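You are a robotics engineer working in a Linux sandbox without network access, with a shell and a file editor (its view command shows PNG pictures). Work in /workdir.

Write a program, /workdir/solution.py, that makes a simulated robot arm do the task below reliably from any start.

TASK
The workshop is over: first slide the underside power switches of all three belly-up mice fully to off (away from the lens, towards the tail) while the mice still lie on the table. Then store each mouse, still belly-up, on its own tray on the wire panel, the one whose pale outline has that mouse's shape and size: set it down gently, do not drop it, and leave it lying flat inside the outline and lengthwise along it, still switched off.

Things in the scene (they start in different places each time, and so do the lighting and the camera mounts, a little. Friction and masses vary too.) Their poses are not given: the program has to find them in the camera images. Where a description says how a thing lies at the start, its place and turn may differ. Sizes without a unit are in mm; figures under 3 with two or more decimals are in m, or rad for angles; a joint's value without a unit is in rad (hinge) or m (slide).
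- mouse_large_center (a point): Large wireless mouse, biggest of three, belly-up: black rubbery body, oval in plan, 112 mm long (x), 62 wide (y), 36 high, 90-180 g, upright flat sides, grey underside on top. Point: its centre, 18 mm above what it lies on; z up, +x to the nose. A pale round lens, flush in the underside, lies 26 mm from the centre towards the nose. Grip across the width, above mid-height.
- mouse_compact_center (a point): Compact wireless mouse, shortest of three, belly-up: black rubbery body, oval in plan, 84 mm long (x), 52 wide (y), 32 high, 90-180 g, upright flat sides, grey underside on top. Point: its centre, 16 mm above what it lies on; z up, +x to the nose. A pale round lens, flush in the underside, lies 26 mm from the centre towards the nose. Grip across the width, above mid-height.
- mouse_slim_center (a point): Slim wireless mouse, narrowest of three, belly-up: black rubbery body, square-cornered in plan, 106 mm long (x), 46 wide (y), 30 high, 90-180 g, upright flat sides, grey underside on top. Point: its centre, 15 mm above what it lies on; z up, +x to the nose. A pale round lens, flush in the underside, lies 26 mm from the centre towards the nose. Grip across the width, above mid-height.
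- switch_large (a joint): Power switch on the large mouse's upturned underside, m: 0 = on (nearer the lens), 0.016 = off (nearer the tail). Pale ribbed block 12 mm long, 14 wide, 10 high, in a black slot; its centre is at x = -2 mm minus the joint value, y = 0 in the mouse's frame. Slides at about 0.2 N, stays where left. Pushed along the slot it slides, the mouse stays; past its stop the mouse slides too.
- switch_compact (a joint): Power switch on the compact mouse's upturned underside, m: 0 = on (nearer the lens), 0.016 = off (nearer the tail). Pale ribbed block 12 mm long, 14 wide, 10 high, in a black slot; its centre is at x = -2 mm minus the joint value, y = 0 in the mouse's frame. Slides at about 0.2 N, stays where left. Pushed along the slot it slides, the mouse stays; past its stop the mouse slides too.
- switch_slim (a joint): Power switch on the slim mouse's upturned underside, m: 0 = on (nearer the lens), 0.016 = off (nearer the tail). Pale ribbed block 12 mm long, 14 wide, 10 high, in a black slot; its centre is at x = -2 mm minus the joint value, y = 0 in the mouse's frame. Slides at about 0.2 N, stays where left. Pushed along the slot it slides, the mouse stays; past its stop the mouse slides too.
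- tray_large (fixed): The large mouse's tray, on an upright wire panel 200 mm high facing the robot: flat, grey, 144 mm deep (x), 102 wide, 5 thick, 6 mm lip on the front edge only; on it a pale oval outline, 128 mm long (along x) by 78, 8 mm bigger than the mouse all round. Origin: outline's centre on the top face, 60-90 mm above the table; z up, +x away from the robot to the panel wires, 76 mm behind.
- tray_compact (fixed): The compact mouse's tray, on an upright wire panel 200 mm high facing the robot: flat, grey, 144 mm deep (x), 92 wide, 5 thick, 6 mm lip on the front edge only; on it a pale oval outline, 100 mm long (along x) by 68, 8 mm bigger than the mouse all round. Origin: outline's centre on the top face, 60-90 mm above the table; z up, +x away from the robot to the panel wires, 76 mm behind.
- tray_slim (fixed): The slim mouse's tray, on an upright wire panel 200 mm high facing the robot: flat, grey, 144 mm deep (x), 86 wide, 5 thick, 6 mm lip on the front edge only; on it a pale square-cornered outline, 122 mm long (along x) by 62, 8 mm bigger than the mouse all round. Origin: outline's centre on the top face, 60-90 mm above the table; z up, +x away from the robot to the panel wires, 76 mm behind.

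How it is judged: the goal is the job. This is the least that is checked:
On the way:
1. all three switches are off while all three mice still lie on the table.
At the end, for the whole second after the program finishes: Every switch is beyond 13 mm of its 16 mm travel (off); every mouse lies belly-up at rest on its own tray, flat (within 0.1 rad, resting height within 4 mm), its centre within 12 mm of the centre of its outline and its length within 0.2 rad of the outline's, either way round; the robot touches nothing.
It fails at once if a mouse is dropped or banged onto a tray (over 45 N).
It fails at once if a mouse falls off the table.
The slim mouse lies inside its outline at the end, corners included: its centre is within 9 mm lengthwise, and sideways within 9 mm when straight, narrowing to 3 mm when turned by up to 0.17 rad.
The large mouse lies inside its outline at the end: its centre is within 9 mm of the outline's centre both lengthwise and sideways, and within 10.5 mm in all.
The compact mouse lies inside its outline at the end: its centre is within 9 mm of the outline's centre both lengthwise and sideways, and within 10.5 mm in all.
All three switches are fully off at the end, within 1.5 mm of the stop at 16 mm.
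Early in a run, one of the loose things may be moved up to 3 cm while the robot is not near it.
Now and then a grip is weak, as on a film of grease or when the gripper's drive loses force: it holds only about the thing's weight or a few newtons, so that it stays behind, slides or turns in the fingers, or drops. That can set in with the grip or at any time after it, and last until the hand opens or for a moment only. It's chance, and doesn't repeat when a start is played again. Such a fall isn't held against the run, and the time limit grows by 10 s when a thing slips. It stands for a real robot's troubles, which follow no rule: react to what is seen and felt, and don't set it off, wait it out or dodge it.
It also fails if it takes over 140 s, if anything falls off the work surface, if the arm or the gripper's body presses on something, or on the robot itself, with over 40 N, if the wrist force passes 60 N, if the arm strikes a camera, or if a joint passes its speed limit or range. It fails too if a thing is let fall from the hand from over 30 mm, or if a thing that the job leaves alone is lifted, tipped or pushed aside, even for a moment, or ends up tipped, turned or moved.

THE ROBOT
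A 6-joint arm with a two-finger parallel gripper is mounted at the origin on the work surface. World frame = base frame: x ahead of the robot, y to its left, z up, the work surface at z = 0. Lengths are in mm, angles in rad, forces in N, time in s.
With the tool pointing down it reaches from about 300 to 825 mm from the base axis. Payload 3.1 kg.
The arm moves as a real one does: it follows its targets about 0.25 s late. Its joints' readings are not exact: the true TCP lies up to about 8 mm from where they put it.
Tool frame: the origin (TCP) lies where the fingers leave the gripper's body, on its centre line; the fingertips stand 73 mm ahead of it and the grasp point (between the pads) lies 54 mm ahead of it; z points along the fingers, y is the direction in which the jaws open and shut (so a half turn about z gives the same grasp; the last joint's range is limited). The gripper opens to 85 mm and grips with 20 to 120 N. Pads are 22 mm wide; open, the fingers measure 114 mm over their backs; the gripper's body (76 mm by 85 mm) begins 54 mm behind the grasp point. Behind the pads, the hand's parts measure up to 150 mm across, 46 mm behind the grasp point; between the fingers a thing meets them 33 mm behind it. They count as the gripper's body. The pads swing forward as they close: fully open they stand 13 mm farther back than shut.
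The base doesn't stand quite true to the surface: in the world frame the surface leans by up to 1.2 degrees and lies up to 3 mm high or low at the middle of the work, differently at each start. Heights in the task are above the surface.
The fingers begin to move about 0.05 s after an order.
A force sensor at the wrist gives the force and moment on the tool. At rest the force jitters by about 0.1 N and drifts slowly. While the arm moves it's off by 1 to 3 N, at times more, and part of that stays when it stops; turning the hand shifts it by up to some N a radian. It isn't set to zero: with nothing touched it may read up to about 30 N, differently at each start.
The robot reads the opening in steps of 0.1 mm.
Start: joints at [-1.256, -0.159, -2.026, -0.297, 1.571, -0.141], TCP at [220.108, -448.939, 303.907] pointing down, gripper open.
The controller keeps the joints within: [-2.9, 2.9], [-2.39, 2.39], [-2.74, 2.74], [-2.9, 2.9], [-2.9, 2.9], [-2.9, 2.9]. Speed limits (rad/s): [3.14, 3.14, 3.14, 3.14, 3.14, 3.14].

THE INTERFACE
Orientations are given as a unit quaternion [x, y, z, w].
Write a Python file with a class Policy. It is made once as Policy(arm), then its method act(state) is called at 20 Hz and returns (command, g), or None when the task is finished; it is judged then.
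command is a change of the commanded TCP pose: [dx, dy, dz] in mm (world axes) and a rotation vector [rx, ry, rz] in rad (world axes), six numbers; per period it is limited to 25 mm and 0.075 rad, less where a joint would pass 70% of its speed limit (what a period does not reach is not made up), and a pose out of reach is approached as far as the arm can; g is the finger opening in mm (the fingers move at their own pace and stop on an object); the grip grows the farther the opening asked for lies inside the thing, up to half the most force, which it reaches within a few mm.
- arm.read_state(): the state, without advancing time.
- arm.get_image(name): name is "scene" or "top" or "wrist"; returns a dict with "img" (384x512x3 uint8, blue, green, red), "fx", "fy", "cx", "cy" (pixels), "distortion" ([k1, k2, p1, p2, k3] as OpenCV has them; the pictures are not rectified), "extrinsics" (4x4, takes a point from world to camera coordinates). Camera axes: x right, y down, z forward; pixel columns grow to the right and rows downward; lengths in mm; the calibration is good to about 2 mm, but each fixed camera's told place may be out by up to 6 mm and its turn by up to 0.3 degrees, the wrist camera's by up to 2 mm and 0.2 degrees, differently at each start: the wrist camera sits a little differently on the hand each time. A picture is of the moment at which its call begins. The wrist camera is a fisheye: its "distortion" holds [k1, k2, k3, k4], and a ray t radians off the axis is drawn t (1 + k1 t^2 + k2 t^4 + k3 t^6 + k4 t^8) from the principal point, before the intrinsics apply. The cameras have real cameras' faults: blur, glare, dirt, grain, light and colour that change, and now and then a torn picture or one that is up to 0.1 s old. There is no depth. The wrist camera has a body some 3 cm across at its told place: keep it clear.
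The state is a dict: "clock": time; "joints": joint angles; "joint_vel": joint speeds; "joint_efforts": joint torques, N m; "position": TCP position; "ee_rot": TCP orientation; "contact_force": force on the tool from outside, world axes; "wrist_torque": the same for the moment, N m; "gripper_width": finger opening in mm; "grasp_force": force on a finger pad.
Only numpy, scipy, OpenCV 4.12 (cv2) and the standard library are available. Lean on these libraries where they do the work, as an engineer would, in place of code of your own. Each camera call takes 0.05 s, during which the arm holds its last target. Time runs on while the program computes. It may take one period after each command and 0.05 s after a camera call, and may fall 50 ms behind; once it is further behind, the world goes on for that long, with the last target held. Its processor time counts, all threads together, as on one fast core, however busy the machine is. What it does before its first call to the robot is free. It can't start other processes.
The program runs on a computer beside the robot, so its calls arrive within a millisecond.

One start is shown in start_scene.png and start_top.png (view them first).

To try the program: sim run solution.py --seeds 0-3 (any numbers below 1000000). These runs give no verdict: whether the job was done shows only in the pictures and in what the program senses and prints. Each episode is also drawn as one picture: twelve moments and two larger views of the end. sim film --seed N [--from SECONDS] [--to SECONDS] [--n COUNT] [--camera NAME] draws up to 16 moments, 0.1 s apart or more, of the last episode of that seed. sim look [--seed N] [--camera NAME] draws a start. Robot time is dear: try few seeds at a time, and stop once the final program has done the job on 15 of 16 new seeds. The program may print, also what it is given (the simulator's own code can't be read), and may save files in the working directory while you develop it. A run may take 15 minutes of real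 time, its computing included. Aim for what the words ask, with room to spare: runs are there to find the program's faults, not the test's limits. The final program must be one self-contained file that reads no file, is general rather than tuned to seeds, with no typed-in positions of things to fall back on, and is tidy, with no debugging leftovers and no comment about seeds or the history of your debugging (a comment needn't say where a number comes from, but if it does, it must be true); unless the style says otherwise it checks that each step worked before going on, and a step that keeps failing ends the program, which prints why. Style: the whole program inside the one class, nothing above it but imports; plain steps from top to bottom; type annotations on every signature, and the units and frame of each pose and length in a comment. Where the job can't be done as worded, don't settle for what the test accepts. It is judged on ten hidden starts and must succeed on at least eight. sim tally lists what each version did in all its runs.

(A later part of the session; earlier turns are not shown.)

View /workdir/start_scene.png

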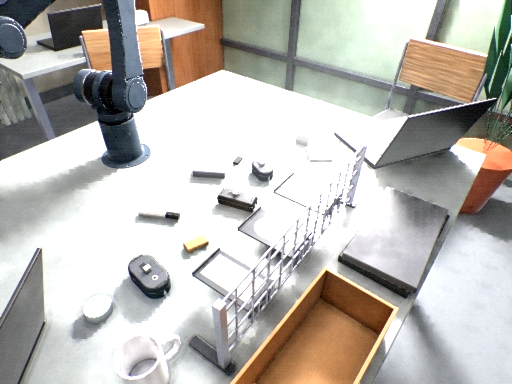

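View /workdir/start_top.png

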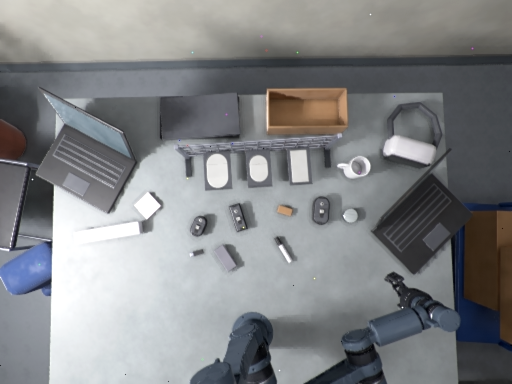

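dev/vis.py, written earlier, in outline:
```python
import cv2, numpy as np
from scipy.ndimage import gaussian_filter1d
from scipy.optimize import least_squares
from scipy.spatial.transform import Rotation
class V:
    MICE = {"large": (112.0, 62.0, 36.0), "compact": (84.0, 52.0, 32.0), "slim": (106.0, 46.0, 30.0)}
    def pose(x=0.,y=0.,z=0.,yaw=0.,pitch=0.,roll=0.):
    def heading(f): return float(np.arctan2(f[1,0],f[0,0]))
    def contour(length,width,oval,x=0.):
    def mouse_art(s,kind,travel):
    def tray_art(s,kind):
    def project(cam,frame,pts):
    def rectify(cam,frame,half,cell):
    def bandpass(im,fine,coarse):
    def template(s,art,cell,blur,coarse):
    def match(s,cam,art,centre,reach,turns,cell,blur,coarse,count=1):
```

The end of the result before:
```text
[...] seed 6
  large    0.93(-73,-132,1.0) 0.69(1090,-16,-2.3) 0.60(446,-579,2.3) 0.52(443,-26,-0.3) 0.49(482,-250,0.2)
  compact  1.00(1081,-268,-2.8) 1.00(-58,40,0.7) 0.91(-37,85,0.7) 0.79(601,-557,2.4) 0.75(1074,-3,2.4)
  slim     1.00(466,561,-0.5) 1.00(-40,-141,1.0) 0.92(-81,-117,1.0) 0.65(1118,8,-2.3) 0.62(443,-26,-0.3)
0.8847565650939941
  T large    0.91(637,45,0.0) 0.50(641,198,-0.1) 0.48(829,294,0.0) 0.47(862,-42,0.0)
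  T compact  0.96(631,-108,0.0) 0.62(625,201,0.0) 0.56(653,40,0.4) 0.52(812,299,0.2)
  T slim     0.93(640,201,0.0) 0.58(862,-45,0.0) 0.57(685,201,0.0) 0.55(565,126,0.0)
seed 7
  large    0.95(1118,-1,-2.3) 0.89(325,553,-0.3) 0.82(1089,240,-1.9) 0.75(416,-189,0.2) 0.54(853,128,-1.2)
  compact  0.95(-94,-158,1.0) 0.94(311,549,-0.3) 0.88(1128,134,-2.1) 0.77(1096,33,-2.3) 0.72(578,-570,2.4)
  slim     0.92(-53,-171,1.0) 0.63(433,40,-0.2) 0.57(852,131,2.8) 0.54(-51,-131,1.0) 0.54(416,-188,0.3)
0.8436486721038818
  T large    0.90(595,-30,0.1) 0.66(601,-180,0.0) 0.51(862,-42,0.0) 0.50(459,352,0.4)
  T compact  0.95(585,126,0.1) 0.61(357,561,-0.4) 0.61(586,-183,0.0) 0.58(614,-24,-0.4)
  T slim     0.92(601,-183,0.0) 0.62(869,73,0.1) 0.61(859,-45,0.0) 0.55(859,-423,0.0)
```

```bash
cd /workdir; cat > dev/t2.py <<'E'
import sys;sys.path.insert(0,'dev')
from vis import *
import pickle,time,itertools
cv2.setNumThreads(1)
class W(V):
    def mouse_art(s,kind,travel):
        l,w,_=s.MICE[kind]; oval=kind!="slim"; a=s.a
        return [(s.contour(l+s.m,w+s.m,False),a[0]),(s.contour(l,w,oval),a[1]),(s.contour(l-2*s.RIM,w-2*s.RIM,oval),a[2]),
                (s.contour(12,12,True,26),.9),(s.contour(6,6,True,26),.2),(s.contour(34,15,False,-10),a[3]),(s.contour(12,14,False,-2-travel),.8)]
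    def match(s,cam,art,centre,reach,turns,cell,blur,coarse,count=1):
        t=s.template(art,cell,blur,coarse); t=(t-t.mean())/np.linalg.norm(t-t.mean())
        found=[]
        view=s.bandpass(s.rectify(cam,centre,reach+75,cell),.7,coarse/cell); n=len(view)//2
        for turn in turns:
            v=cv2.warpAffine(view,cv2.getRotationMatrix2D((n,n),np.degrees(turn),1),view.shape)
            en=cv2.boxFilter(v*v,-1,t.shape[::-1],normalize=False)
            sc=cv2.filter2D(v,-1,t)/np.sqrt(en+t.size*s.eps**2)
            for _ in range(count):
                _,best,_,at=cv2.minMaxLoc(sc)
                cv2.circle(sc,at,int(40/cell),-1,-1)
                found.append((best,centre@s.pose(yaw=turn)@s.pose(*((np.array(at)-n)*cell))))
        found.sort(key=lambda f:-f[0]); out=[]
        for f in found:
            if 330<np.hypot(*f[1][:2,3])<800 and all(np.linalg.norm(f[1][:2,3]-o[1][:2,3])>40 for o in out): out.append(f)
        return out[:count]
v=W();v.eps=.01
cs=[]
for k in range(8):
    d=pickle.load(open(f'dev/start_{k}.pkl','rb'))
    cs.append(cam([dict(d['top'],img=i) for i in d['tops'][:3]]))
for a,m,co,bl in [((.5,.2,.32,.2),12,6,2),((.45,.15,.25,.15),8,4,2),((.45,.15,.25,.15),8,6,2),((.45,.2,.25,.2),8,10,2),((.35,.15,.25,.15),4,6,2),((.35,.15,.25,.15),4,4,1.5),((.35,.15,.25,.15),12,5,1.5)]:
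  v.a=a;v.m=m;print(a,m,co,bl)
  for c in cs:
    r=[]
    for kind in v.MICE:
        r+=[(s,f,kind) for s,f in v.match(c,v.mouse_art(kind,0),v.pose(500,0,35),400,np.arange(-np.pi,np.pi,np.pi/24),2.5,bl,co,5)]
    r.sort(key=lambda f:-f[0]);o=[]
    for f in r:
        if all(np.linalg.norm(f[1][:2,3]-q[1][:2,3])>40 for q in o):o.append(f)
    print('  ',' '.join(f"{k[0]}{s:.2f}({f[0,3]:.0f},{f[1,3]:.0f},{v.heading(f):.1f})" for s,f,k in o[:5]))
E
python3 dev/t2.py
```

```text
(0.5, 0.2, 0.32, 0.2) 12 6 2
   l0.72(444,-16,-0.3) s0.70(439,-149,0.1) c0.56(421,275,0.1) c0.45(349,-87,-2.5) s0.41(455,420,0.1)
   s0.75(436,-47,-0.5) c0.72(408,-257,0.1) s0.57(489,249,-0.3) c0.47(330,-100,-2.7) s0.43(653,152,1.6)
   c0.82(510,-191,-0.4) s0.65(517,14,-0.3) l0.53(450,271,0.4) c0.48(363,-78,-2.9) s0.43(679,-419,2.4)
   s0.72(430,-248,-0.1) l0.71(485,-1,-0.1) c0.54(407,272,-0.1) c0.48(369,-135,-2.7) s0.43(562,-379,-0.3)
   s0.69(483,-23,0.3) l0.63(422,-290,-0.1) c0.56(390,210,-0.0) c0.46(316,-111,-2.7) s0.45(741,-243,1.7)
   c0.69(500,0,-0.0) s0.66(453,-222,0.3) l0.59(407,224,0.4) s0.48(341,-113,0.7) s0.42(488,-140,1.7)
   c0.72(482,-247,0.1) s0.69(445,-29,-0.4) s0.55(435,295,0.4) s0.51(745,-271,1.0) c0.44(328,-71,-3.0)
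   l0.75(416,-188,0.1) s0.67(435,39,-0.1) c0.55(496,240,-0.1) c0.46(384,-99,-2.6) s0.39(334,-128,0.5)
(0.45, 0.15, 0.25, 0.15) 8 4 2
   l0.68(444,-16,-0.3) s0.62(439,-149,0.1) c0.52(421,275,0.1) l0.41(654,-450,-1.3) c0.40(349,-87,-2.5)
   s0.70(436,-47,-0.5) c0.67(408,-257,0.1) s0.53(488,246,-0.3) c0.43(330,-100,-2.7) s0.40(653,152,1.6)
   c0.79(510,-191,-0.4) s0.60(517,16,-0.3) l0.51(452,272,0.4) c0.43(363,-78,-2.9) s0.39(681,-417,2.5)
   l0.70(485,-1,-0.1) s0.66(430,-248,-0.1) c0.52(407,272,-0.1) c0.45(369,-135,-2.7) s0.39(700,120,-1.6)
   s0.64(483,-23,0.3) l0.59(422,-290,-0.1) c0.54(390,210,-0.0) c0.40(316,-111,-2.7) s0.40(741,-243,1.7)
   c0.67(500,0,-0.0) s0.62(453,-222,0.3) l0.57(407,224,0.4) s0.41(341,-113,0.7) s0.35(390,-78,-2.5)
   c0.69(482,-247,0.1) s0.65(445,-29,-0.4) s0.53(436,293,0.4) s0.44(745,-271,1.0) c0.40(328,-71,-3.0)
   l0.72(416,-188,0.1) s0.60(435,41,-0.1) c0.53(496,240,-0.1) c0.41(384,-99,-2.6) s0.35(332,-130,-1.6)
(0.45, 0.15, 0.25, 0.15) 8 6 2
   l0.70(444,-16,-0.3) s0.66(439,-149,0.1) c0.55(421,275,0.1) c0.47(349,-87,-2.5) s0.42(687,-327,2.9)
   s0.71(436,-47,-0.5) c0.70(408,-257,0.1) s0.56(488,246,-0.3) c0.49(330,-100,-2.7) s0.45(695,347,-2.6)
   c0.80(510,-191,-0.4) s0.65(517,14,-0.3) s0.52(449,276,0.3) c0.50(363,-78,-2.9) s0.49(680,-417,2.4)
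   l0.70(485,-1,-0.1) s0.69(430,-248,-0.1) c0.51(407,272,-0.1) c0.49(369,-135,-2.7) s0.44(315,-155,0.4)
   s0.68(483,-23,0.3) l0.60(422,-290,-0.1) c0.54(390,210,-0.0) s0.53(741,-243,1.7) c0.47(316,-111,-2.7)
   c0.67(500,0,-0.0) s0.64(453,-222,0.3) l0.56(407,224,0.4) s0.52(343,-111,0.7) s0.43(488,-140,1.7)
   c0.71(482,-247,0.1) s0.65(445,-29,-0.4) s0.58(745,-271,1.0) s0.55(436,293,0.4) c0.45(328,-71,-3.0)
   l0.74(416,-188,0.1) s0.63(435,39,-0.1) c0.52(496,240,-0.1) c0.48(384,-99,-2.6) s0.43(334,-128,0.5)
(0.45, 0.2, 0.25, 0.2) 8 10 2
   l0.69(439,-149,0.1) l0.62(444,-16,-0.3) c0.55(347,-89,-2.5) c0.53(415,279,-2.2) s0.49(692,-327,-0.5)
   c0.68(408,-259,0.1) s0.65(436,-47,-0.5) s0.59(489,249,-0.3) c0.55(328,-101,-2.7) s0.47(650,153,-3.1)
   c0.75(510,-191,-0.4) l0.66(517,15,-0.4) c0.57(361,-79,-2.9) s0.55(680,-417,2.4) s0.52(449,279,0.3)
   l0.70(430,-248,-0.1) l0.62(484,-3,-0.1) c0.54(368,-133,-2.7) s0.52(315,-155,0.4) c0.50(401,279,-2.4)
   l0.65(483,-23,0.3) s0.65(741,-243,1.7) l0.60(390,213,-0.0) s0.55(422,-292,-0.0) c0.53(314,-112,-2.7)
   l0.69(454,-225,0.3) c0.59(500,0,-0.0) s0.58(343,-111,0.7) s0.52(407,232,0.4) c0.52(487,-130,1.6)
   c0.67(482,-247,0.1) l0.65(445,-29,-0.4) s0.62(745,-271,1.0) s0.55(436,296,0.3) c0.50(325,-71,-3.0)
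   l0.66(416,-188,0.1) s0.62(435,39,-0.1) c0.56(384,-99,-2.6) s0.53(336,-126,0.5) c0.50(496,238,-0.1)
(0.35, 0.15, 0.25, 0.15) 4 6 2
   l0.71(444,-16,-0.3) s0.66(439,-149,0.1) c0.59(443,277,3.0) c0.51(401,262,0.8) s0.50(352,-88,-0.8)
   c0.70(408,-259,0.1) s0.68(436,-47,-0.5) s0.55(488,246,-0.3) c0.50(330,-100,-2.7) s0.47(696,344,-2.7)
   c0.81(510,-191,-0.4) s0.67(517,16,-0.3) s0.53(449,276,0.3) c0.51(363,-78,-2.9) s0.49(680,-417,2.4)
   l0.69(485,-1,-0.1) s0.68(430,-248,-0.1) c0.51(399,304,-1.4) c0.51(387,262,0.8) c0.50(369,-135,-2.7)
   s0.71(483,-23,0.3) l0.67(422,-290,-0.1) c0.60(390,213,-0.0) s0.55(741,-243,1.7) c0.50(316,-111,-2.7)
   c0.74(500,0,-0.0) s0.66(453,-222,0.3) l0.58(407,226,0.5) c0.53(341,-113,0.7) c0.46(390,-78,-2.5)
   c0.71(482,-247,0.1) s0.65(443,-28,-0.4) s0.60(745,-271,1.0) s0.56(436,293,0.4) c0.47(612,-330,0.4)
   l0.72(416,-188,0.1) s0.62(435,41,-0.1) c0.52(495,242,-0.3) c0.48(384,-99,-2.6) s0.45(332,-125,1.7)
(0.35, 0.15, 0.25, 0.15) 4 4 1.5
   l0.66(444,-16,-0.3) s0.59(439,-149,0.1) c0.52(420,278,-0.0) c0.38(453,145,1.7) s0.38(352,-88,-0.8)
   s0.64(436,-47,-0.5) c0.64(408,-257,0.1) s0.50(488,246,-0.3) c0.41(330,-100,-2.7) c0.36(515,161,-0.5)
   c0.76(510,-191,-0.4) s0.60(517,16,-0.3) l0.52(452,272,0.4) c0.41(363,-78,-2.9) c0.36(450,167,1.7)
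   l0.67(485,-1,-0.1) s0.63(430,-248,-0.1) c0.50(408,273,-0.0) c0.42(369,-135,-2.7) s0.38(315,-158,-1.3)
   s0.63(483,-23,0.3) l0.63(422,-290,-0.1) c0.55(390,213,-0.0) c0.41(316,-111,-2.7) c0.40(742,-246,1.7)
   c0.71(500,0,-0.0) s0.61(453,-222,0.3) l0.54(406,226,0.4) c0.44(341,-113,0.7) c0.38(390,-78,-2.5)
   c0.66(482,-247,0.1) s0.61(443,-28,-0.4) s0.51(436,293,0.4) c0.43(745,-271,1.0) c0.38(489,124,-2.4)
   l0.68(416,-188,0.1) s0.58(435,41,-0.1) c0.50(496,240,-0.1) c0.38(384,-99,-2.6) c0.37(621,-397,-1.8)
(0.35, 0.15, 0.25, 0.15) 12 5 1.5
   l0.69(444,-16,-0.3) s0.66(439,-149,0.1) c0.54(421,275,0.1) c0.42(349,-87,-2.5) c0.38(453,145,1.7)
   s0.69(436,-47,-0.5) c0.69(408,-257,0.1) s0.53(489,249,-0.3) c0.45(330,-100,-2.7) c0.39(696,344,-2.7)
   c0.79(510,-191,-0.4) s0.63(517,16,-0.3) l0.52(452,272,0.4) c0.45(363,-78,-2.9) s0.40(681,-417,2.5)
   l0.69(485,-1,-0.1) s0.69(430,-248,-0.1) c0.51(408,273,-0.0) c0.46(369,-135,-2.7) s0.39(315,-158,-1.3)
   s0.67(483,-23,0.3) l0.64(422,-290,-0.1) c0.56(390,210,-0.0) c0.45(316,-111,-2.7) c0.43(742,-246,1.7)
   c0.70(500,0,-0.0) s0.65(453,-222,0.3) l0.56(407,224,0.4) c0.46(341,-113,0.7) c0.42(390,-78,-2.5)
   c0.70(482,-247,0.1) s0.65(445,-29,-0.4) s0.51(436,293,0.4) s0.47(745,-271,1.0) c0.42(328,-71,-3.0)
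   l0.72(416,-188,0.1) s0.63(435,41,-0.1) c0.52(496,240,-0.1) c0.43(384,-99,-2.6) c0.37(335,-130,-0.9)
```

```bash
cd /workdir; cat > dev/m5.py <<'E'
import sys;sys.path.insert(0,'dev')
from vis import *
import pickle
log,sh=pickle.load(open('dev/p2.pkl','rb'))
v=V();out=[]
for z in (150,200,250):
    ims=[v.rectify(cam(sh[i][1]),v.pose(480,-400,z,-np.pi/2,0,np.pi),250,1) for i in (0,11)]+[v.rectify(cam([sh[11][2]]),v.pose(480,-400,z,-np.pi/2,0,np.pi),250,1)]
    im=(np.clip(np.dstack(ims)*1.5,0,1)*255).astype('u1'); im[::50,::5]=255; im[::5,::50]=255; out.append(im)
cv2.imwrite('dev/a.png',np.hstack(out))
E
python3 dev/m5.py
```

View /workdir/dev/a.png

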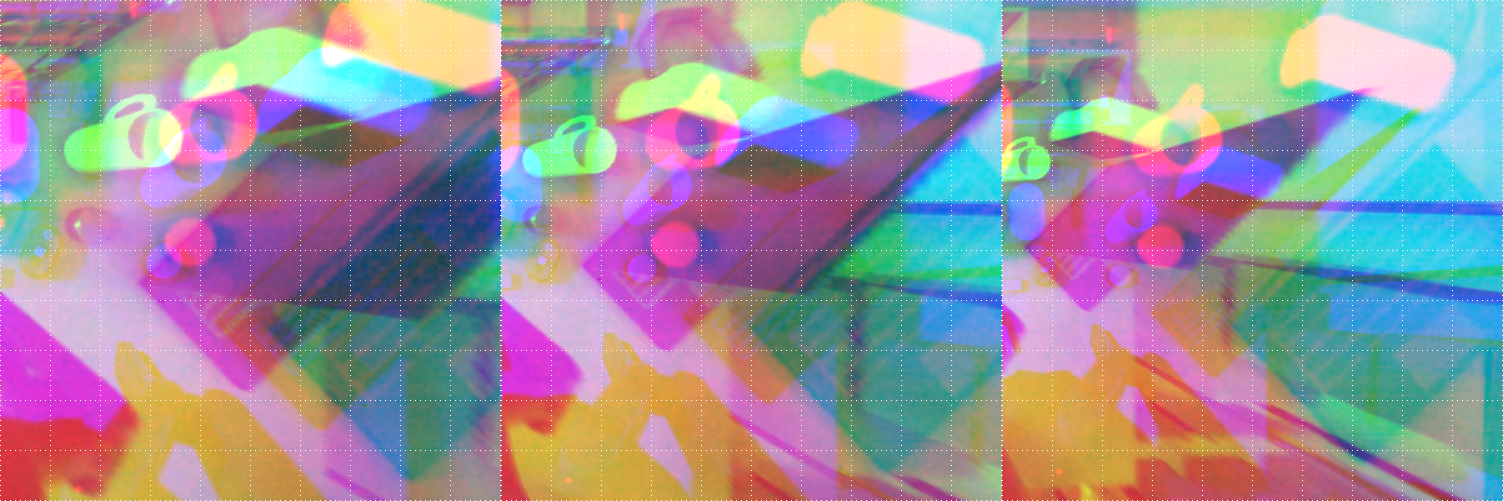

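```bash
cd /workdir; cat > solution.py <<'E'
from typing import Any, Generator, Iterable, Optional

import cv2
import numpy as np
from scipy.ndimage import gaussian_filter1d, map_coordinates
from scipy.optimize import least_squares
from scipy.spatial.transform import Rotation


class Policy:
    """Switches three belly-up mice off, then stores each on its own tray.

    Lengths are in mm, angles in rad, forces in N, times in s. A pose is a 4x4 matrix,
    in the world frame unless its comment says otherwise. The frames:
      hand:  origin at the grasp point, x towards the wrist camera, z from fingers to wrist;
      mouse: origin in the middle of the upturned underside, x to the nose, z up;
      tray:  origin in the middle of the outline, x to the panel, z up.
    The top camera tells roughly where things are; the wrist camera measures them from close
    by, where the arm's own errors nearly cancel; heights are finally found by touch.
    A step that fails raises RuntimeError and is tried again from a fresh look.
    """

    # A step yields one (command, finger opening in mm) per period and may return a result.
    Step = Generator[tuple[np.ndarray, float], None, Any]
    # A flat drawing, back to front: (contour in mm in the thing's frame, grey level 0..1).
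    Drawing = list[tuple[np.ndarray, float]]

    # Length, width and height of each mouse, mm.
    SIZES = {"large": (112.0, 62.0, 36.0), "compact": (84.0, 52.0, 32.0), "slim": (106.0, 46.0, 30.0)}
    RIM = 2.5  # mm of black body that show around the grey underside
    TRAVEL = 16.0  # mm, a switch from on to off
    OFF = 15.0  # mm of travel seen, from which a switch counts as off
    TRAY_FRONT = -72.0  # mm, x of the lip's outer face in the tray frame, with some margin
    PERIOD = 0.05  # s
    CRUISE = 135.0  # mm, world z of the grasp point at which the empty fingers clear the trays
    TRIES = 4
    # The hand frame in the TCP frame.
    TCP_TO_HAND = np.array([[1.0, 0, 0, 0], [0, -1, 0, 0], [0, 0, -1, 54], [0, 0, 0, 1]])

    def __init__(self, arm: Any) -> None:
        cv2.setNumThreads(1)
        self.arm = arm
        self.state: dict[str, Any] = {}
        self.target = np.eye(4)  # hand pose that the arm is heading for
        self.opening = 85.0  # mm, finger opening asked for
        self.tare = np.zeros(3)  # N, world axes, wrist force with nothing touched
        self.held: Optional[str] = None  # the mouse that should be in the fingers
        self.trays: dict[str, np.ndarray] = {}  # tray poses
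        self.mice: dict[str, np.ndarray] = {}  # mouse poses, as last known
        self.travel: dict[str, float] = {}  # mm, switch positions, as last seen
        self.steps = self.job()

    def act(self, state: dict[str, Any]) -> Optional[tuple[np.ndarray, float]]:
        self.state = state
        try:
            return next(self.steps, None)
        except RuntimeError as error:
            print(f"Giving up: {error}")
            return None

    # ---------------------------------------------------------------- the job

    def job(self) -> Step:
        self.target, self.tare = self.hand(), self.state["contact_force"]
        top = yield from self.picture("top")
        rough_trays = {kind: self.spot_tray(top, kind) for kind in self.SIZES}
        spots = self.spot_mice(top, 0.0)

        for kind in sorted(self.SIZES, key=lambda k: rough_trays[k][1, 3]):
            yield from self.retry(f"measuring the {kind} tray", self.measure_tray, kind, rough_trays[kind])

        # The three likeliest spots from left to right, then the others as long as needed.
        for spot in sorted(spots[:3], key=lambda s: -s[1, 3]) + spots[3:]:
            if len(self.mice) < len(self.SIZES):
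                kind = yield from self.inspect(spot, [k for k in self.SIZES if k not in self.mice])
                if kind:
                    yield from self.retry(f"switching the {kind} mouse off", self.switch_off, kind)
        for kind in self.SIZES:
            if kind not in self.mice:
                yield from self.search(kind)
                yield from self.retry(f"switching the {kind} mouse off", self.switch_off, kind)

        for kind in sorted(self.SIZES, key=lambda k: self.mice[k][1, 3]):
            yield from self.retry(f"storing the {kind} mouse", self.store, kind)
        print("All three mice are switched off and stored.")

    def retry(self, what: str, step: Any, *args: Any) -> Step:
        """Runs step(attempt, *args) until it gets through."""
        for attempt in range(self.TRIES):
            try:
                return (yield from step(attempt, *args))
            except RuntimeError as error:
                print(f"{self.state['clock']:.1f} s, {what}: {error}")
        raise RuntimeError(f"{what} failed {self.TRIES} times")

    def measure_tray(self, attempt: int, kind: str, rough: np.ndarray) -> Step:
        """Measures a tray's pose from just above it, starting from its rough pose."""
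        self.opening = 85.0
        yield from self.travel_to(rough @ self.pose(-30 - 15 * attempt, 0, 105) @ self.pose(pitch=-0.3))
        view = yield from self.picture("wrist")
        length, width, _ = self.SIZES[kind]
        edges = self.edges(self.contour(length + 16, width + 16, kind != "slim"))
        guesses = [self.match(view, self.tray_drawing(kind), rough @ self.pose(z=dz), 30, [0.0], 1.5, 12)[0]
                   for dz in (-16, -8, 0, 8, 16)]
        tray, support = self.fit(view, edges, max(guesses, key=lambda g: g[0])[1])
        if support < 0.6 or not 45 < tray[2, 3] < 105:
            raise RuntimeError("its outline was not seen clearly")
        self.trays[kind] = tray

    def switch_off(self, attempt: int, kind: str) -> Step:
        """Slides a switch to its stop with the shut fingertips and looks at the result."""
        if attempt:
            yield from self.locate(kind)
        if self.travel[kind] >= self.OFF:
            return
        mouse = self.level(self.mice[kind])
        lean = self.lean(mouse) * max(mouse[0, 0], 0.0)
        # The hand pose that puts the fingertips' lowest edge at the origin.
        pusher = self.pose(pitch=-lean) @ self.pose(11, 0, 19)
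        start = 12 - self.travel[kind]  # mm, mouse x, 8 mm ahead of the switch
        self.opening = 0.0
        yield from self.move(mouse @ self.pose(start, 0, 25) @ pusher, 150, 6)
        yield from self.move(mouse @ self.pose(start, 0, 5) @ pusher, 60)
        touched = yield from self.touch_down(14)
        height = touched[2, 3] - (mouse @ pusher)[2, 3]  # mm, felt surface above the seen one
        if height > 7:
            raise RuntimeError("the fingers landed on the switch")

        # The leaning fingers meet the switch's top edge; they go on a little past its stop.
        end = 4 - self.TRAVEL + 7 * np.tan(lean) - 2.5 - 1.5 * attempt  # mm, mouse x
        yield from self.move(mouse @ self.pose(start, 0, height + 3) @ pusher, 30, 1)
        yield from self.move(mouse @ self.pose(end, 0, height + 3) @ pusher, 25)
        yield from self.move(mouse @ self.pose(end + 7, 0, height + 6) @ pusher, 60, 4)
        yield from self.move(mouse @ self.pose(end + 7, 0, height + 25) @ pusher, 100, 10)
        yield from self.locate(kind)
        if self.travel[kind] < self.OFF:
            raise RuntimeError(f"the switch is only at {self.travel[kind]:.1f} mm")

    def store(self, attempt: int, kind: str) -> Step:
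        """Brings a mouse from wherever it lies into its outline and looks at the result."""
        yield from self.locate(kind)
        if not self.is_stored(kind):
            yield from self.pick(kind)
            yield from self.place(kind)
            yield from self.locate(kind)
        if self.travel[kind] < self.OFF - 0.5:
            yield from self.switch_off(0, kind)
        if not self.is_stored(kind):
            raise RuntimeError("it does not lie well inside its outline")

    def pick(self, kind: str) -> Step:
        """Grips a mouse across its width and lifts it just clear of what it lay on."""
        mouse, width = self.mice[kind], self.SIZES[kind][1]
        # At this opening the pads stand back from where they are when shut.
        setback = 13 * (width / 85) ** 2.5  # mm
        grip = (self.facing(mouse, self.trays[kind]) @ self.pose(-2, 0, -2)
                @ self.pose(pitch=-self.lean(mouse)) @ self.pose(z=-setback))
        self.opening = width + 13
        yield from self.move(self.pose(z=32) @ grip, 150, 2)
        yield from self.move(grip, 50)
        self.opening = width - 8
        yield from self.wait(0.5)
        if abs(self.state["gripper_width"] - width) > 3:
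            yield from self.release(kind)
            raise RuntimeError("the fingers did not close on its sides")
        self.held = kind
        in_hand = np.linalg.inv(self.hand()) @ mouse  # mouse pose in the hand frame
        yield from self.move(self.pose(z=10) @ grip, 40, 1)
        seen = yield from self.see_in_hand(kind, in_hand)
        if seen is None or self.has_slipped(in_hand, seen):
            yield from self.move(self.pose(z=2) @ grip, 30)
            yield from self.release(kind)
            raise RuntimeError("it did not come up with the fingers")

    def place(self, kind: str) -> Step:
        """Carries the held mouse over its tray's lip and sets it down in the outline."""
        length, width, height = self.SIZES[kind]
        in_hand = np.linalg.inv(self.hand()) @ self.mice[kind]  # mouse pose in the hand frame
        tray = self.trays[kind]
        rest = self.facing(tray, self.mice[kind]) @ self.pose(z=height)

        # Out from under the trays' edges first, then up and across in front of them.
        outline = self.contour(length, width, kind != "slim")
        body = self.transform(np.linalg.inv(tray) @ self.mice[kind], np.c_[outline, np.zeros(len(outline))])
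        overlap = body[:, 0].max() + 8 - self.TRAY_FRONT  # mm, along the tray's x
        if overlap > 0 and self.mice[kind][2, 3] < rest[2, 3] - 10:
            yield from self.move(self.pose(*(-overlap * tray[:3, 0])) @ self.target, 60, 2)
        rise = rest[2, 3] + 20 - self.mice[kind][2, 3]  # mm
        yield from self.move(self.pose(z=rise) @ self.target, 130, 6)
        yield from self.move(self.pose(z=20) @ rest @ np.linalg.inv(in_hand), 170, 2)

        seen = yield from self.see_in_hand(kind, in_hand)
        if seen is not None:
            in_hand = seen
        yield from self.move(self.pose(z=7) @ rest @ np.linalg.inv(in_hand), 40)
        yield from self.touch_down(22)
        yield from self.release(kind)
        self.mice[kind] = rest

    def release(self, kind: str) -> Step:
        """Opens the fingers and draws them up out of the way."""
        self.held = None
        self.opening = self.SIZES[kind][1] + 13
        yield from self.wait(0.4)
        yield from self.move(self.pose(z=40) @ self.target, 100, 12)

    def is_stored(self, kind: str) -> bool:
        offset = np.linalg.inv(self.trays[kind]) @ self.mice[kind]  # mouse pose in the tray frame
        return bool(np.hypot(*offset[:2, 3]) < 4.5 and abs(offset[1, 0]) < 0.06
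                    and abs(offset[2, 3] - self.SIZES[kind][2]) < 10)

    def has_slipped(self, before: np.ndarray, after: np.ndarray) -> bool:
        """Compares two poses of a mouse in the hand frame."""
        change = np.linalg.inv(before) @ after
        return bool(np.linalg.norm(change[:3, 3]) > 6.5 or abs(change[2, 0]) > 0.12)

    # ---------------------------------------------------------------- finding a mouse

    def locate(self, kind: str) -> Step:
        """Measures a mouse where it was last known to be, or else searches for it."""
        if not (yield from self.inspect(self.mice[kind], [kind])):
            yield from self.search(kind)

    def search(self, kind: str) -> Step:
        """Takes the arm out of the top camera's view and inspects whatever looks like a mouse."""
        yield from self.travel_to(self.pose(400, -200, 260))
        top = yield from self.picture("top")
        others = [pose for other, pose in self.mice.items() if other != kind]
        for spot in self.spot_mice(top, self.travel.get(kind, 0.0)):
            if all(np.linalg.norm((spot - other)[:2, 3]) > 40 for other in others):
                if (yield from self.inspect(spot, [kind])):
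                    return
        raise RuntimeError(f"the {kind} mouse is nowhere to be seen belly-up")

    def inspect(self, spot: np.ndarray, kinds: list[str]) -> Step:
        """Looks for one of these mice near a pose; notes its pose and switch, returns its kind."""
        self.opening = 75.0
        for side in (0.0, 20.0, -20.0):
            spot = self.level(spot)
            above = self.facing(spot, np.eye(4)) @ self.pose(-10, side, 0) @ self.pose(pitch=-self.lean(spot))
            above[2, 3] = spot[2, 3] + 75
            yield from self.travel_to(above)
            view = yield from self.picture("wrist")
            found = []
            for kind in kinds:
                drawing = self.mouse_drawing(kind, self.travel.get(kind, 0.0))
                score, guess = self.match(view, drawing, spot, 50, np.arange(-0.6, 0.61, 0.1), 1.25, 4)[0]
                found.append((score, kind, guess))
            score, kind, guess = max(found, key=lambda f: f[0])
            if score < 0.3:
                continue
            mouse, support = self.fit(view, self.mouse_edges(kind), guess)
            if support > 0.5:
                self.mice[kind], self.travel[kind] = mouse, self.read_switch(view, mouse)
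                return kind
        return None

    def see_in_hand(self, kind: str, expected: np.ndarray) -> Step:
        """Returns the held mouse's pose in the hand frame, or None if it is not seen there."""
        view = yield from self.picture("wrist")
        hand = self.hand()
        drawing = self.mouse_drawing(kind, self.travel[kind])
        fits = []
        for drop in (0.0, -10.0):
            guess = self.match(view, drawing, hand @ expected @ self.pose(z=drop), 15, [0.0], 1.0, 4)[0][1]
            fits.append(self.fit(view, self.mouse_edges(kind), guess, 0.2))
        mouse, support = max(fits, key=lambda f: f[1])
        if support < 0.4:
            return None
        self.mice[kind] = mouse
        return np.linalg.inv(hand) @ mouse

    # ---------------------------------------------------------------- motion

    def hand(self) -> np.ndarray:
        """The hand pose by the joints' readings."""
        tcp = self.pose(*self.state["position"])
        tcp[:3, :3] = Rotation.from_quat(self.state["ee_rot"]).as_matrix()
        return tcp @ self.TCP_TO_HAND

    def lean(self, thing: np.ndarray) -> float:
        """How far (rad) the hand leans back at this pose: enough to keep the camera off the panel
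        and the hand off the trays, but less near the base, where the elbow would fold too far."""
        return float(np.interp(np.hypot(*thing[:2, 3]), [430, 490], [0.2, 0.32]))

    def command(self, hand: np.ndarray) -> Step:
        """Spends one period heading for a hand pose close to the present target."""
        old, new = (pose @ np.linalg.inv(self.TCP_TO_HAND) for pose in (self.target, hand))
        turn = Rotation.from_matrix(new[:3, :3] @ old[:3, :3].T).as_rotvec()
        self.target = hand
        yield np.r_[new[:3, 3] - old[:3, 3], turn], self.opening

    def move(self, goal: np.ndarray, speed: float, within: float = 0.0) -> Step:
        """Moves the hand straight to a pose at a mean speed (mm/s), and waits until it is
        `within` mm of it or at rest. Backs off if it runs into something."""
        start = self.target
        shift = goal[:3, 3] - start[:3, 3]
        turn = Rotation.from_matrix(goal[:3, :3] @ start[:3, :3].T).as_rotvec()
        periods = int(max(np.linalg.norm(shift) / speed, np.linalg.norm(turn) / 0.7, 0.2) / self.PERIOD) + 1
        for i in range(1, periods + 30):
            share = min(i / periods, 1.0)
            share = share * share * (3 - 2 * share)
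            hand = self.pose(*(start[:3, 3] + share * shift))
            hand[:3, :3] = Rotation.from_rotvec(share * turn).as_matrix() @ start[:3, :3]
            yield from self.command(hand)
            if np.linalg.norm(self.state["contact_force"] - self.tare) > 18:
                raise RuntimeError("the hand ran into something")
            if self.held and self.state["gripper_width"] < self.SIZES[self.held][1] - 4:
                self.held = None
                raise RuntimeError("it slipped out of the fingers")
            arrived = np.linalg.norm((self.hand() - goal)[:3, 3]) < within
            if i >= periods and (arrived or i > periods + 4 and self.at_rest()):
                return

    def travel_to(self, goal: np.ndarray) -> Step:
        """Moves the empty hand to a pose; if that is far, by a way above the trays."""
        if np.linalg.norm((goal - self.target)[:2, 3]) > 45:
            rise = self.CRUISE - self.target[2, 3]
            if rise > 0:
                yield from self.move(self.pose(z=rise) @ self.target, 200, 15)
            yield from self.move(self.pose(z=max(self.CRUISE - goal[2, 3], 0)) @ goal, 260, 25)
        yield from self.move(goal, 150)

    def touch_down(self, depth: float) -> Step:
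        """Lowers the hand slowly, by at most `depth` mm, until it feels support, and stops it
        there. Returns that hand pose."""
        forces = []
        for _ in range(3):
            yield from self.command(self.target)
            forces.append(self.state["contact_force"][2])
        free = np.mean(forces)  # N, upwards, with nothing touched
        for _ in range(int(depth / 0.4) + 5):
            yield from self.command(self.pose(z=-0.4) @ self.target)
            if self.state["contact_force"][2] - free > 3.5:
                touched = self.hand()
                yield from self.command(self.pose(z=(touched - self.target)[2, 3]) @ self.target)
                return touched
        raise RuntimeError("no support was felt")

    def wait(self, seconds: float) -> Step:
        for _ in range(round(seconds / self.PERIOD)):
            yield from self.command(self.target)

    def at_rest(self) -> bool:
        return bool(np.abs(self.state["joint_vel"]).max() < 0.006)

    # ---------------------------------------------------------------- vision

    def picture(self, camera: str) -> Step:
        """Waits for the arm to rest, then returns the camera's calibration with the median of
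        three pictures ("grey", 0..1), which drops a torn one."""
        for _ in range(20):
            yield from self.command(self.target)
            if self.at_rest():
                break
        # At rest and free, the target is where the arm reads it is, and the force is the tare.
        self.target, self.tare = self.hand(), self.state["contact_force"]
        shots = [self.arm.get_image(camera) for _ in range(3)]
        view = shots[-1]
        greys = [cv2.cvtColor(shot["img"], cv2.COLOR_BGR2GRAY) for shot in shots]
        return {
            "grey": np.sort(greys, axis=0)[1].astype(np.float32) / 255,
            "lens": cv2.fisheye if camera == "wrist" else cv2,
            "matrix": np.array([[view["fx"], 0, view["cx"]], [0, view["fy"], view["cy"]], [0, 0, 1]]),
            "distortion": np.asarray(view["distortion"], float),
            "extrinsics": np.asarray(view["extrinsics"], float),
        }

    def spot_tray(self, top: dict[str, Any], kind: str) -> np.ndarray:
        """A tray's rough pose from the top camera, at the middle of the trays' range of heights."""
        turns = np.arange(-0.48, 0.49, 0.04)
        score, tray = self.match(top, self.tray_drawing(kind), self.pose(500, 0, 75), 400, turns, 3.0, 12)[0]
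        if score < 0.6:
            raise RuntimeError(f"the {kind} tray is not in the top camera's view")
        return tray

    def spot_mice(self, top: dict[str, Any], travel: float) -> list[np.ndarray]:
        """Rough poses of what looks like a mouse in the top camera, the likeliest first."""
        turns = np.arange(-np.pi, np.pi, np.pi / 18)
        found = []
        for kind, (_, _, height) in self.SIZES.items():
            drawing = self.mouse_drawing(kind, travel)
            found += self.match(top, drawing, self.pose(500, 0, height), 400, turns, 3.0, 5, 4)
        return [pose for _, pose in self.distinct(found)[:6]]

    def match(self, view: dict[str, Any], drawing: Drawing, plane: np.ndarray, reach: float,
              turns: Iterable[float], cell: float, detail: float, count: int = 1) -> list[tuple[float, np.ndarray]]:
        """The best (correlation, pose) pairs of a drawing lying in the xy plane of a pose, about
        `reach` mm around it and turned by one of `turns`. `cell` is the mm per pixel worked
        at; shading broader than `detail` mm is ignored."""
        def bandpass(image: np.ndarray) -> np.ndarray:
            image = np.log(image + 0.08)
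            return cv2.GaussianBlur(image, (0, 0), 0.7) - cv2.GaussianBlur(image, (0, 0), detail / cell)

        half = (np.abs(drawing[0][0]).max(axis=0) / cell).astype(int) + 10  # pixels, with a border
        canvas = np.full((2 * half[::-1] + 1) * 5, drawing[0][1], np.float32)
        for contour, grey in drawing[1:]:
            cv2.fillPoly(canvas, [np.round((contour / cell + half) * 5 + 2).astype(np.int32)], grey)
        canvas = cv2.resize(canvas, None, fx=0.2, fy=0.2, interpolation=cv2.INTER_AREA)
        template = bandpass(cv2.GaussianBlur(canvas, (0, 0), 0.6))[10:-10, 10:-10]
        template = (template - template.mean()) / (template.std() * np.sqrt(template.size))

        middle = int((reach + 75) / cell)  # pixel of the plane's origin
        size = (2 * middle + 1,) * 2
        to_plane = np.array([[cell, 0, -middle * cell], [0, cell, -middle * cell], [0, 0, 1]])
        to_camera = (view["extrinsics"] @ plane)[:3, [0, 1, 3]] @ to_plane
        maps = view["lens"].initUndistortRectifyMap(
            view["matrix"], view["distortion"], np.linalg.inv(to_camera), np.eye(3), size, cv2.CV_32FC1)
        flat = bandpass(cv2.remap(view["grey"], *maps, cv2.INTER_LINEAR, borderMode=cv2.BORDER_REPLICATE))
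        outside = cv2.circle(np.ones(size, np.uint8), (middle, middle), int(reach / cell), 0, -1) > 0

        found = []
        for turn in turns:
            turned = cv2.warpAffine(flat, cv2.getRotationMatrix2D((middle, middle), np.degrees(turn), 1), size)
            # The floor under the energy keeps blank areas from scoring.
            energy = cv2.boxFilter(turned * turned, -1, template.shape[::-1]) + 1e-4
            scores = cv2.filter2D(turned, -1, template) / np.sqrt(energy * template.size)
            scores[outside] = -1
            for _ in range(count):
                _, score, _, pixel = cv2.minMaxLoc(scores)
                cv2.circle(scores, pixel, int(40 / cell), -1, -1)
                found.append((score, plane @ self.pose(yaw=turn) @ self.pose(*((np.array(pixel) - middle) * cell))))
        return self.distinct(found)

    @staticmethod
    def distinct(found: list[tuple[float, np.ndarray]]) -> list[tuple[float, np.ndarray]]:
        """Sorts (score, pose) pairs, best first, and keeps the best within any 40 mm."""
        kept: list[tuple[float, np.ndarray]] = []
        for score, pose in sorted(found, key=lambda f: -f[0]):
            if all(np.linalg.norm((pose - other)[:2, 3]) > 40 for _, other in kept):
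                kept.append((score, pose))
        return kept

    def fit(self, view: dict[str, Any], edges: np.ndarray, guess: np.ndarray,
            tilt: float = 0.005) -> tuple[np.ndarray, float]:
        """Refines a pose until a model's edges lie on the picture's; it may tip by about `tilt`
        rad. Returns the pose and the share of the edges that the picture bears out."""
        points, normals = edges[:, :3], edges[:, 3:]
        change = np.zeros(6)  # x, y, z, yaw, pitch, roll in the guess's frame
        for reach in (4.0, 2.5, 2.0):
            pose = guess @ self.pose(*change)
            offsets = np.arange(-reach, reach + 0.01, 0.2)  # mm along each normal
            profiles = self.sample(view, pose, points[:, None] + offsets[:, None] * normals[:, None])
            slopes = gaussian_filter1d(profiles, 2.5, order=1, mode="nearest") / 0.2  # grey per mm
            peak = (slopes * np.exp(-0.5 * (offsets / reach) ** 2)).argmax(axis=1)
            clear = slopes[np.arange(len(peak)), peak] > 0.012
            on_edge = points + offsets[peak, None] * normals
            pixels = self.project(view, pose, on_edge)
            across = self.project(view, pose, on_edge + normals) - pixels
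            across /= (across ** 2).sum(axis=1, keepdims=True)  # mm along the normal per pixel

            def misfit(trial: np.ndarray) -> np.ndarray:
                gaps = ((self.project(view, guess @ self.pose(*trial), points) - pixels) * across).sum(axis=1)
                return np.r_[gaps * clear, 0.3 * trial[4:] / tilt]

            result = least_squares(misfit, change, loss="soft_l1", f_scale=0.3, max_nfev=8,
                                   x_scale=[1, 1, 3, 0.02, 0.02, 0.02])
            change = result.x
        return guess @ self.pose(*change), float(np.mean(clear & (np.abs(result.fun[:-2]) < 0.8)))

    def read_switch(self, view: dict[str, Any], mouse: np.ndarray) -> float:
        """The switch's travel (mm), from where its pale top ends towards the tail."""
        xs = np.arange(-34.0, 14.0, 0.1)  # mm, mouse x
        grid = np.stack(np.meshgrid(xs, np.arange(-4.0, 4.1), [10.0], indexing="ij"), axis=-1)
        profile = self.sample(view, mouse, grid).mean(axis=(1, 2))
        block = np.r_[np.full(30, -2.0), np.ones(120), np.full(30, -2.0)]
        tail = int(np.correlate(profile, block).argmax()) + 30
        slope = gaussian_filter1d(profile, 5, order=1)
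        tail += int(slope[tail - 20:tail + 20].argmax()) - 20
        return float(-8 - xs[tail])

    def sample(self, view: dict[str, Any], pose: np.ndarray, points: np.ndarray) -> np.ndarray:
        """The grey levels at points (mm) given in a pose's frame."""
        pixels = self.project(view, pose, points)
        return map_coordinates(view["grey"], [pixels[..., 1], pixels[..., 0]], order=1, mode="nearest")

    def project(self, view: dict[str, Any], pose: np.ndarray, points: np.ndarray) -> np.ndarray:
        """The pixels (column, row) of points (mm) given in a pose's frame."""
        seen = self.transform(view["extrinsics"] @ pose, points).reshape(-1, 1, 3)
        pixels, _ = view["lens"].projectPoints(seen, np.zeros(3), np.zeros(3), view["matrix"], view["distortion"])
        return pixels.reshape(*points.shape[:-1], 2)

    # ---------------------------------------------------------------- shapes and poses

    def mouse_drawing(self, kind: str, travel: float) -> Drawing:
        """Surroundings, body, underside, lens, its dark middle, slot, and switch at `travel` mm."""
        length, width, _ = self.SIZES[kind]
        oval = kind != "slim"
        return [(self.contour(length + 12, width + 12, False), 0.45),
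                (self.contour(length, width, oval), 0.18),
                (self.contour(length - 2 * self.RIM, width - 2 * self.RIM, oval), 0.3),
                (self.contour(12, 12, True, 26), 0.9),
                (self.contour(6, 6, True, 26), 0.2),
                (self.contour(34, 15, False, -10), 0.18),
                (self.contour(12, 14, False, -2 - travel), 0.8)]

    def tray_drawing(self, kind: str) -> Drawing:
        """Tray and outline."""
        length, width, _ = self.SIZES[kind]
        return [(self.contour(length + 32, width + 36, False), 0.35),
                (self.contour(length + 16, width + 16, kind != "slim"), 0.8)]

    def mouse_edges(self, kind: str) -> np.ndarray:
        """The edges of the underside and of the lens."""
        _, _, underside, lens, pupil, _, _ = (contour for contour, _ in self.mouse_drawing(kind, 0.0))
        return np.vstack([self.edges(underside), self.edges(lens), self.edges(pupil[::-1])])

    @staticmethod
    def edges(contour: np.ndarray) -> np.ndarray:
        """Rows of a point (mm) and the unit normal to the pale side, left of the contour's course."""
        along = np.roll(contour, -1, axis=0) - np.roll(contour, 1, axis=0)
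        along /= np.linalg.norm(along, axis=1, keepdims=True)
        zeros = np.zeros(len(contour))
        return np.c_[contour, zeros, -along[:, 1], along[:, 0], zeros]

    @staticmethod
    def contour(length: float, width: float, oval: bool, x: float = 0.0) -> np.ndarray:
        """Points (mm), anticlockwise, around a rectangle centred at (x, 0); round-ended if oval."""
        radius = width / 2 if oval else 0.0
        corners = []
        for quarter, (sign_x, sign_y) in enumerate([(1, 1), (-1, 1), (-1, -1), (1, -1)]):
            angles = np.linspace(quarter, quarter + 1, 16) * np.pi / 2
            corners.append(np.c_[x + sign_x * (length / 2 - radius) + radius * np.cos(angles),
                                 sign_y * (width / 2 - radius) + radius * np.sin(angles)])
        ring = np.vstack(corners + [corners[0][:1]])
        run = np.r_[0, np.cumsum(np.linalg.norm(np.diff(ring, axis=0), axis=1))]
        stops = np.linspace(0, run[-1], int(run[-1] / 1.5), endpoint=False)
        return np.c_[np.interp(stops, run, ring[:, 0]), np.interp(stops, run, ring[:, 1])]

    @staticmethod
    def pose(x: float = 0.0, y: float = 0.0, z: float = 0.0,
             yaw: float = 0.0, pitch: float = 0.0, roll: float = 0.0) -> np.ndarray:
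        pose = np.eye(4)
        pose[:3, :3] = Rotation.from_euler("ZYX", [yaw, pitch, roll]).as_matrix()
        pose[:3, 3] = x, y, z
        return pose

    @staticmethod
    def transform(pose: np.ndarray, points: np.ndarray) -> np.ndarray:
        return points @ pose[:3, :3].T + pose[:3, 3]

    def level(self, pose: np.ndarray) -> np.ndarray:
        """The pose with its z axis set upright."""
        return self.pose(*pose[:3, 3], yaw=np.arctan2(pose[1, 0], pose[0, 0]))

    def facing(self, pose: np.ndarray, other: np.ndarray) -> np.ndarray:
        """The pose, turned half round if that brings its x axis nearer to the other's."""
        return pose if pose[:3, 0] @ other[:3, 0] >= 0 else pose @ self.pose(yaw=np.pi)
E
cat > dev/wrap.py <<'E'
import sys, pickle, os, numpy as np, time
ns={}; exec(open('/workdir/solution.py').read(),ns); Base=ns['Policy']
def fmt(f):
    from scipy.spatial.transform import Rotation as R
    e=R.from_matrix(f[:3,:3]).as_euler('ZYX'); return f"({f[0,3]:.1f},{f[1,3]:.1f},{f[2,3]:.1f}|{e[0]:.3f},{e[1]:.3f},{e[2]:.3f})"
class Policy(Base):
    def __init__(s,arm):
        super().__init__(arm); s.log=[]; s.views=[]; s.fits=[]; s.txt=[]
    def say(s,*a):
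        s.txt.append(f"{s.state['clock']:.1f} "+' '.join(map(str,a)))
    def act(s,st):
        c=super().act(st); s.log.append((st,s.target,s.opening,s.held))
        if c is None:
            os.makedirs('/workdir/dev/runs',exist_ok=True)
            k=len(os.listdir('/workdir/dev/runs'))//2
            pickle.dump((s.log,s.views,s.fits),open(f'/workdir/dev/runs/{k}.pkl','wb'))
            open(f'/workdir/dev/runs/{k}.txt','w').write('\n'.join(s.txt)+'\n')
            print('record',k,'j3min %.2f'%min(l[0]['joints'][2] for l in s.log),' '.join(f"{k[0]}:{fmt(np.linalg.inv(s.trays[k])@m)} sw {s.travel.get(k,-1):.1f}" for k,m in s.mice.items() if k in s.trays))
        return c
    def picture(s,cam,*a):
        v=yield from super().picture(cam,*a)
        s.views.append(dict(v,lens=cam,grey=(v['grey']*255+.5).astype('u1'),t=s.state['clock'],hand=s.hand())); return v
    def match(s,view,dr,plane,reach,*a):
        r=super().match(view,dr,plane,reach,*a); s.sc=getattr(s,'sc',[])+[round(r[0][0],2)] if reach<300 else []; return r
    def fit(s,view,edges,guess,*a):
        r=super().fit(view,edges,guess,*a); s.fits.append((len(s.views)-1,edges,guess,r,a))
        s.say('  fit v%d'%(len(s.views)-1),s.sc,fmt(r[0]),'sup %.2f'%r[1],'inhand' if s.held else '',fmt(np.linalg.inv(s.hand())@r[0]) if s.held else ''); s.sc=[]; return r
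    def read_switch(s,*a):
        r=super().read_switch(*a); s.say('  switch %.1f'%r); return r
    def touch_down(s,*a):
        z=s.target[2,3]; r=yield from super().touch_down(*a); s.say('  touch after %.1f'%(z-r[2,3])); return r
    def retry(s,what,*a):
        s.say(what); return (yield from super().retry(what,*a))
E
cat > dev/t3.py <<'E'
import sys;sys.path.insert(0,'dev');sys.path.insert(0,'.')
import pickle,time,cv2,numpy as np
from wrap import Base,fmt
P=Base(None)
log,sh=pickle.load(open('dev/p2.pkl','rb'))
def view(shots):
    v=shots[-1];return dict(grey=np.median([cv2.cvtColor(x['img'],cv2.COLOR_BGR2GRAY) for x in shots],0).astype('f4')/255,lens=cv2.fisheye,matrix=np.array([[v['fx'],0,v['cx']],[0,v['fy'],v['cy']],[0,0,1]]),distortion=np.array(v['distortion']),extrinsics=v['extrinsics'])
for ids,(x,y,z,a) in (((1,2),(505,-188,32,-.42)),((3,4),(515,15,30,-.3)),((5,6),(450,272,36,.27))):
  for i in ids:
    v=view(sh[i][1])
    for k in P.SIZES:
        t=time.time();s,g=P.match(v,P.mouse_drawing(k,0),P.pose(x,y,z,a),50,np.arange(-.6,.61,.1),1.25,4)[0];t1=time.time()
        m,su=P.fit(v,P.mouse_edges(k),g);print(i,k,round(s,2),fmt(m),round(su,2),round(P.read_switch(v,m),1),round(t1-t,3),round(time.time()-t1,3))
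for ids,k,(x,y) in (((7,8,11),'compact',(628,159)),((9,3,4,11),'slim',(628,3)),((10,1,11),'large',(631,-150))):
  for i in ids:
    v=view(sh[i][1]);l,w,_=P.SIZES[k]
    gs=[P.match(v,P.tray_drawing(k),P.pose(x,y,75+dz),30,[0.],1.5,12)[0] for dz in (-16,-8,0,8,16)]
    m,su=P.fit(v,P.edges(P.contour(l+16,w+16,k!='slim')),max(gs,key=lambda g:g[0])[1]);print(i,k,[round(g[0],2) for g in gs],fmt(m),round(su,2))
E
python3 dev/t3.py
```

```text
1 large 0.35 (511.7,-162.1,10.8|-0.296,0.001,-0.001) 0.26 3.5 0.21 0.082
1 compact 0.67 (512.1,-158.9,18.6|-0.438,0.047,-0.118) 0.93 2.2 0.155 0.068
1 slim 0.37 (510.2,-161.9,41.5|-0.421,0.028,0.000) 0.47 -0.9 0.179 0.077
2 large 0.28 (514.6,-152.5,4.6|-0.575,0.006,0.001) 0.26 4.8 0.179 0.071
2 compact 0.58 (511.6,-157.8,16.6|-0.427,0.066,-0.047) 0.82 3.0 0.147 0.062
2 slim 0.41 (510.1,-162.0,39.5|-0.428,0.004,0.001) 0.4 -1.2 0.159 0.049
3 large 0.33 (508.6,18.5,29.4|-0.329,-0.002,-0.000) 0.23 1.9 0.192 0.087
3 compact 0.44 (506.4,18.1,45.3|-0.336,-0.010,-0.598) 0.6 -0.0 0.207 0.113
3 slim 0.57 (510.2,18.9,18.6|-0.306,0.101,-0.165) 0.86 4.3 0.214 0.08
4 large 0.27 (511.1,22.4,27.0|-0.498,0.000,0.001) 0.24 2.9 0.179 0.08
4 compact 0.35 (509.7,18.8,21.7|-0.340,-0.001,0.000) 0.3 0.7 0.173 0.062
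4 slim 0.49 (509.8,18.7,11.7|-0.313,0.005,-0.000) 0.63 1.7 0.165 0.056
5 large 0.58 (438.2,274.4,28.1|0.344,0.047,-0.092) 0.92 3.7 0.176 0.087
5 compact 0.31 (441.9,273.4,63.1|0.299,-0.182,0.003) 0.55 -2.9 0.185 0.069
5 slim 0.3 (439.7,274.4,32.2|0.369,0.415,0.005) 0.31 8.0 0.159 0.07
6 large 0.58 (438.5,274.2,29.4|0.346,0.045,-0.054) 0.91 3.3 0.18 0.08
6 compact 0.3 (442.0,273.3,57.8|0.294,-0.143,0.004) 0.48 -2.6 0.168 0.069
6 slim 0.27 (439.3,277.3,39.0|0.189,-0.143,0.069) 0.39 -1.8 0.185 0.066
7 compact [0.94, 0.93, 0.82, 0.67, 0.57] (616.5,161.6,63.7|0.027,0.006,-0.001) 1.0
8 compact [0.87, 0.88, 0.76, 0.61, 0.51] (616.6,161.6,63.3|0.015,0.003,-0.002) 1.0
11 compact [0.92, 0.92, 0.85, 0.74, 0.62] (616.7,162.7,63.3|0.036,0.002,0.002) 1.0
9 slim [0.61, 0.81, 0.87, 0.77, 0.59] (620.2,7.5,72.4|0.023,-0.015,0.001) 1.0
3 slim [0.71, 0.88, 0.89, 0.77, 0.62] (619.9,7.5,70.6|0.022,-0.004,0.016) 1.0
4 slim [0.6, 0.85, 0.86, 0.69, 0.54] (620.1,7.2,71.1|0.022,-0.001,0.013) 1.0
11 slim [0.79, 0.88, 0.9, 0.83, 0.72] (620.2,7.6,71.0|0.024,0.002,-0.006) 1.0
10 large [0.84, 0.79, 0.61, 0.43, 0.32] (624.5,-146.6,61.4|0.026,-0.000,0.002) 0.93
1 large [0.91, 0.87, 0.67, 0.53, 0.43] (624.5,-147.2,62.2|0.030,0.003,0.004) 1.0
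11 large [0.91, 0.85, 0.73, 0.6, 0.54] (623.7,-147.6,59.7|0.027,0.001,0.004) 1.0
```

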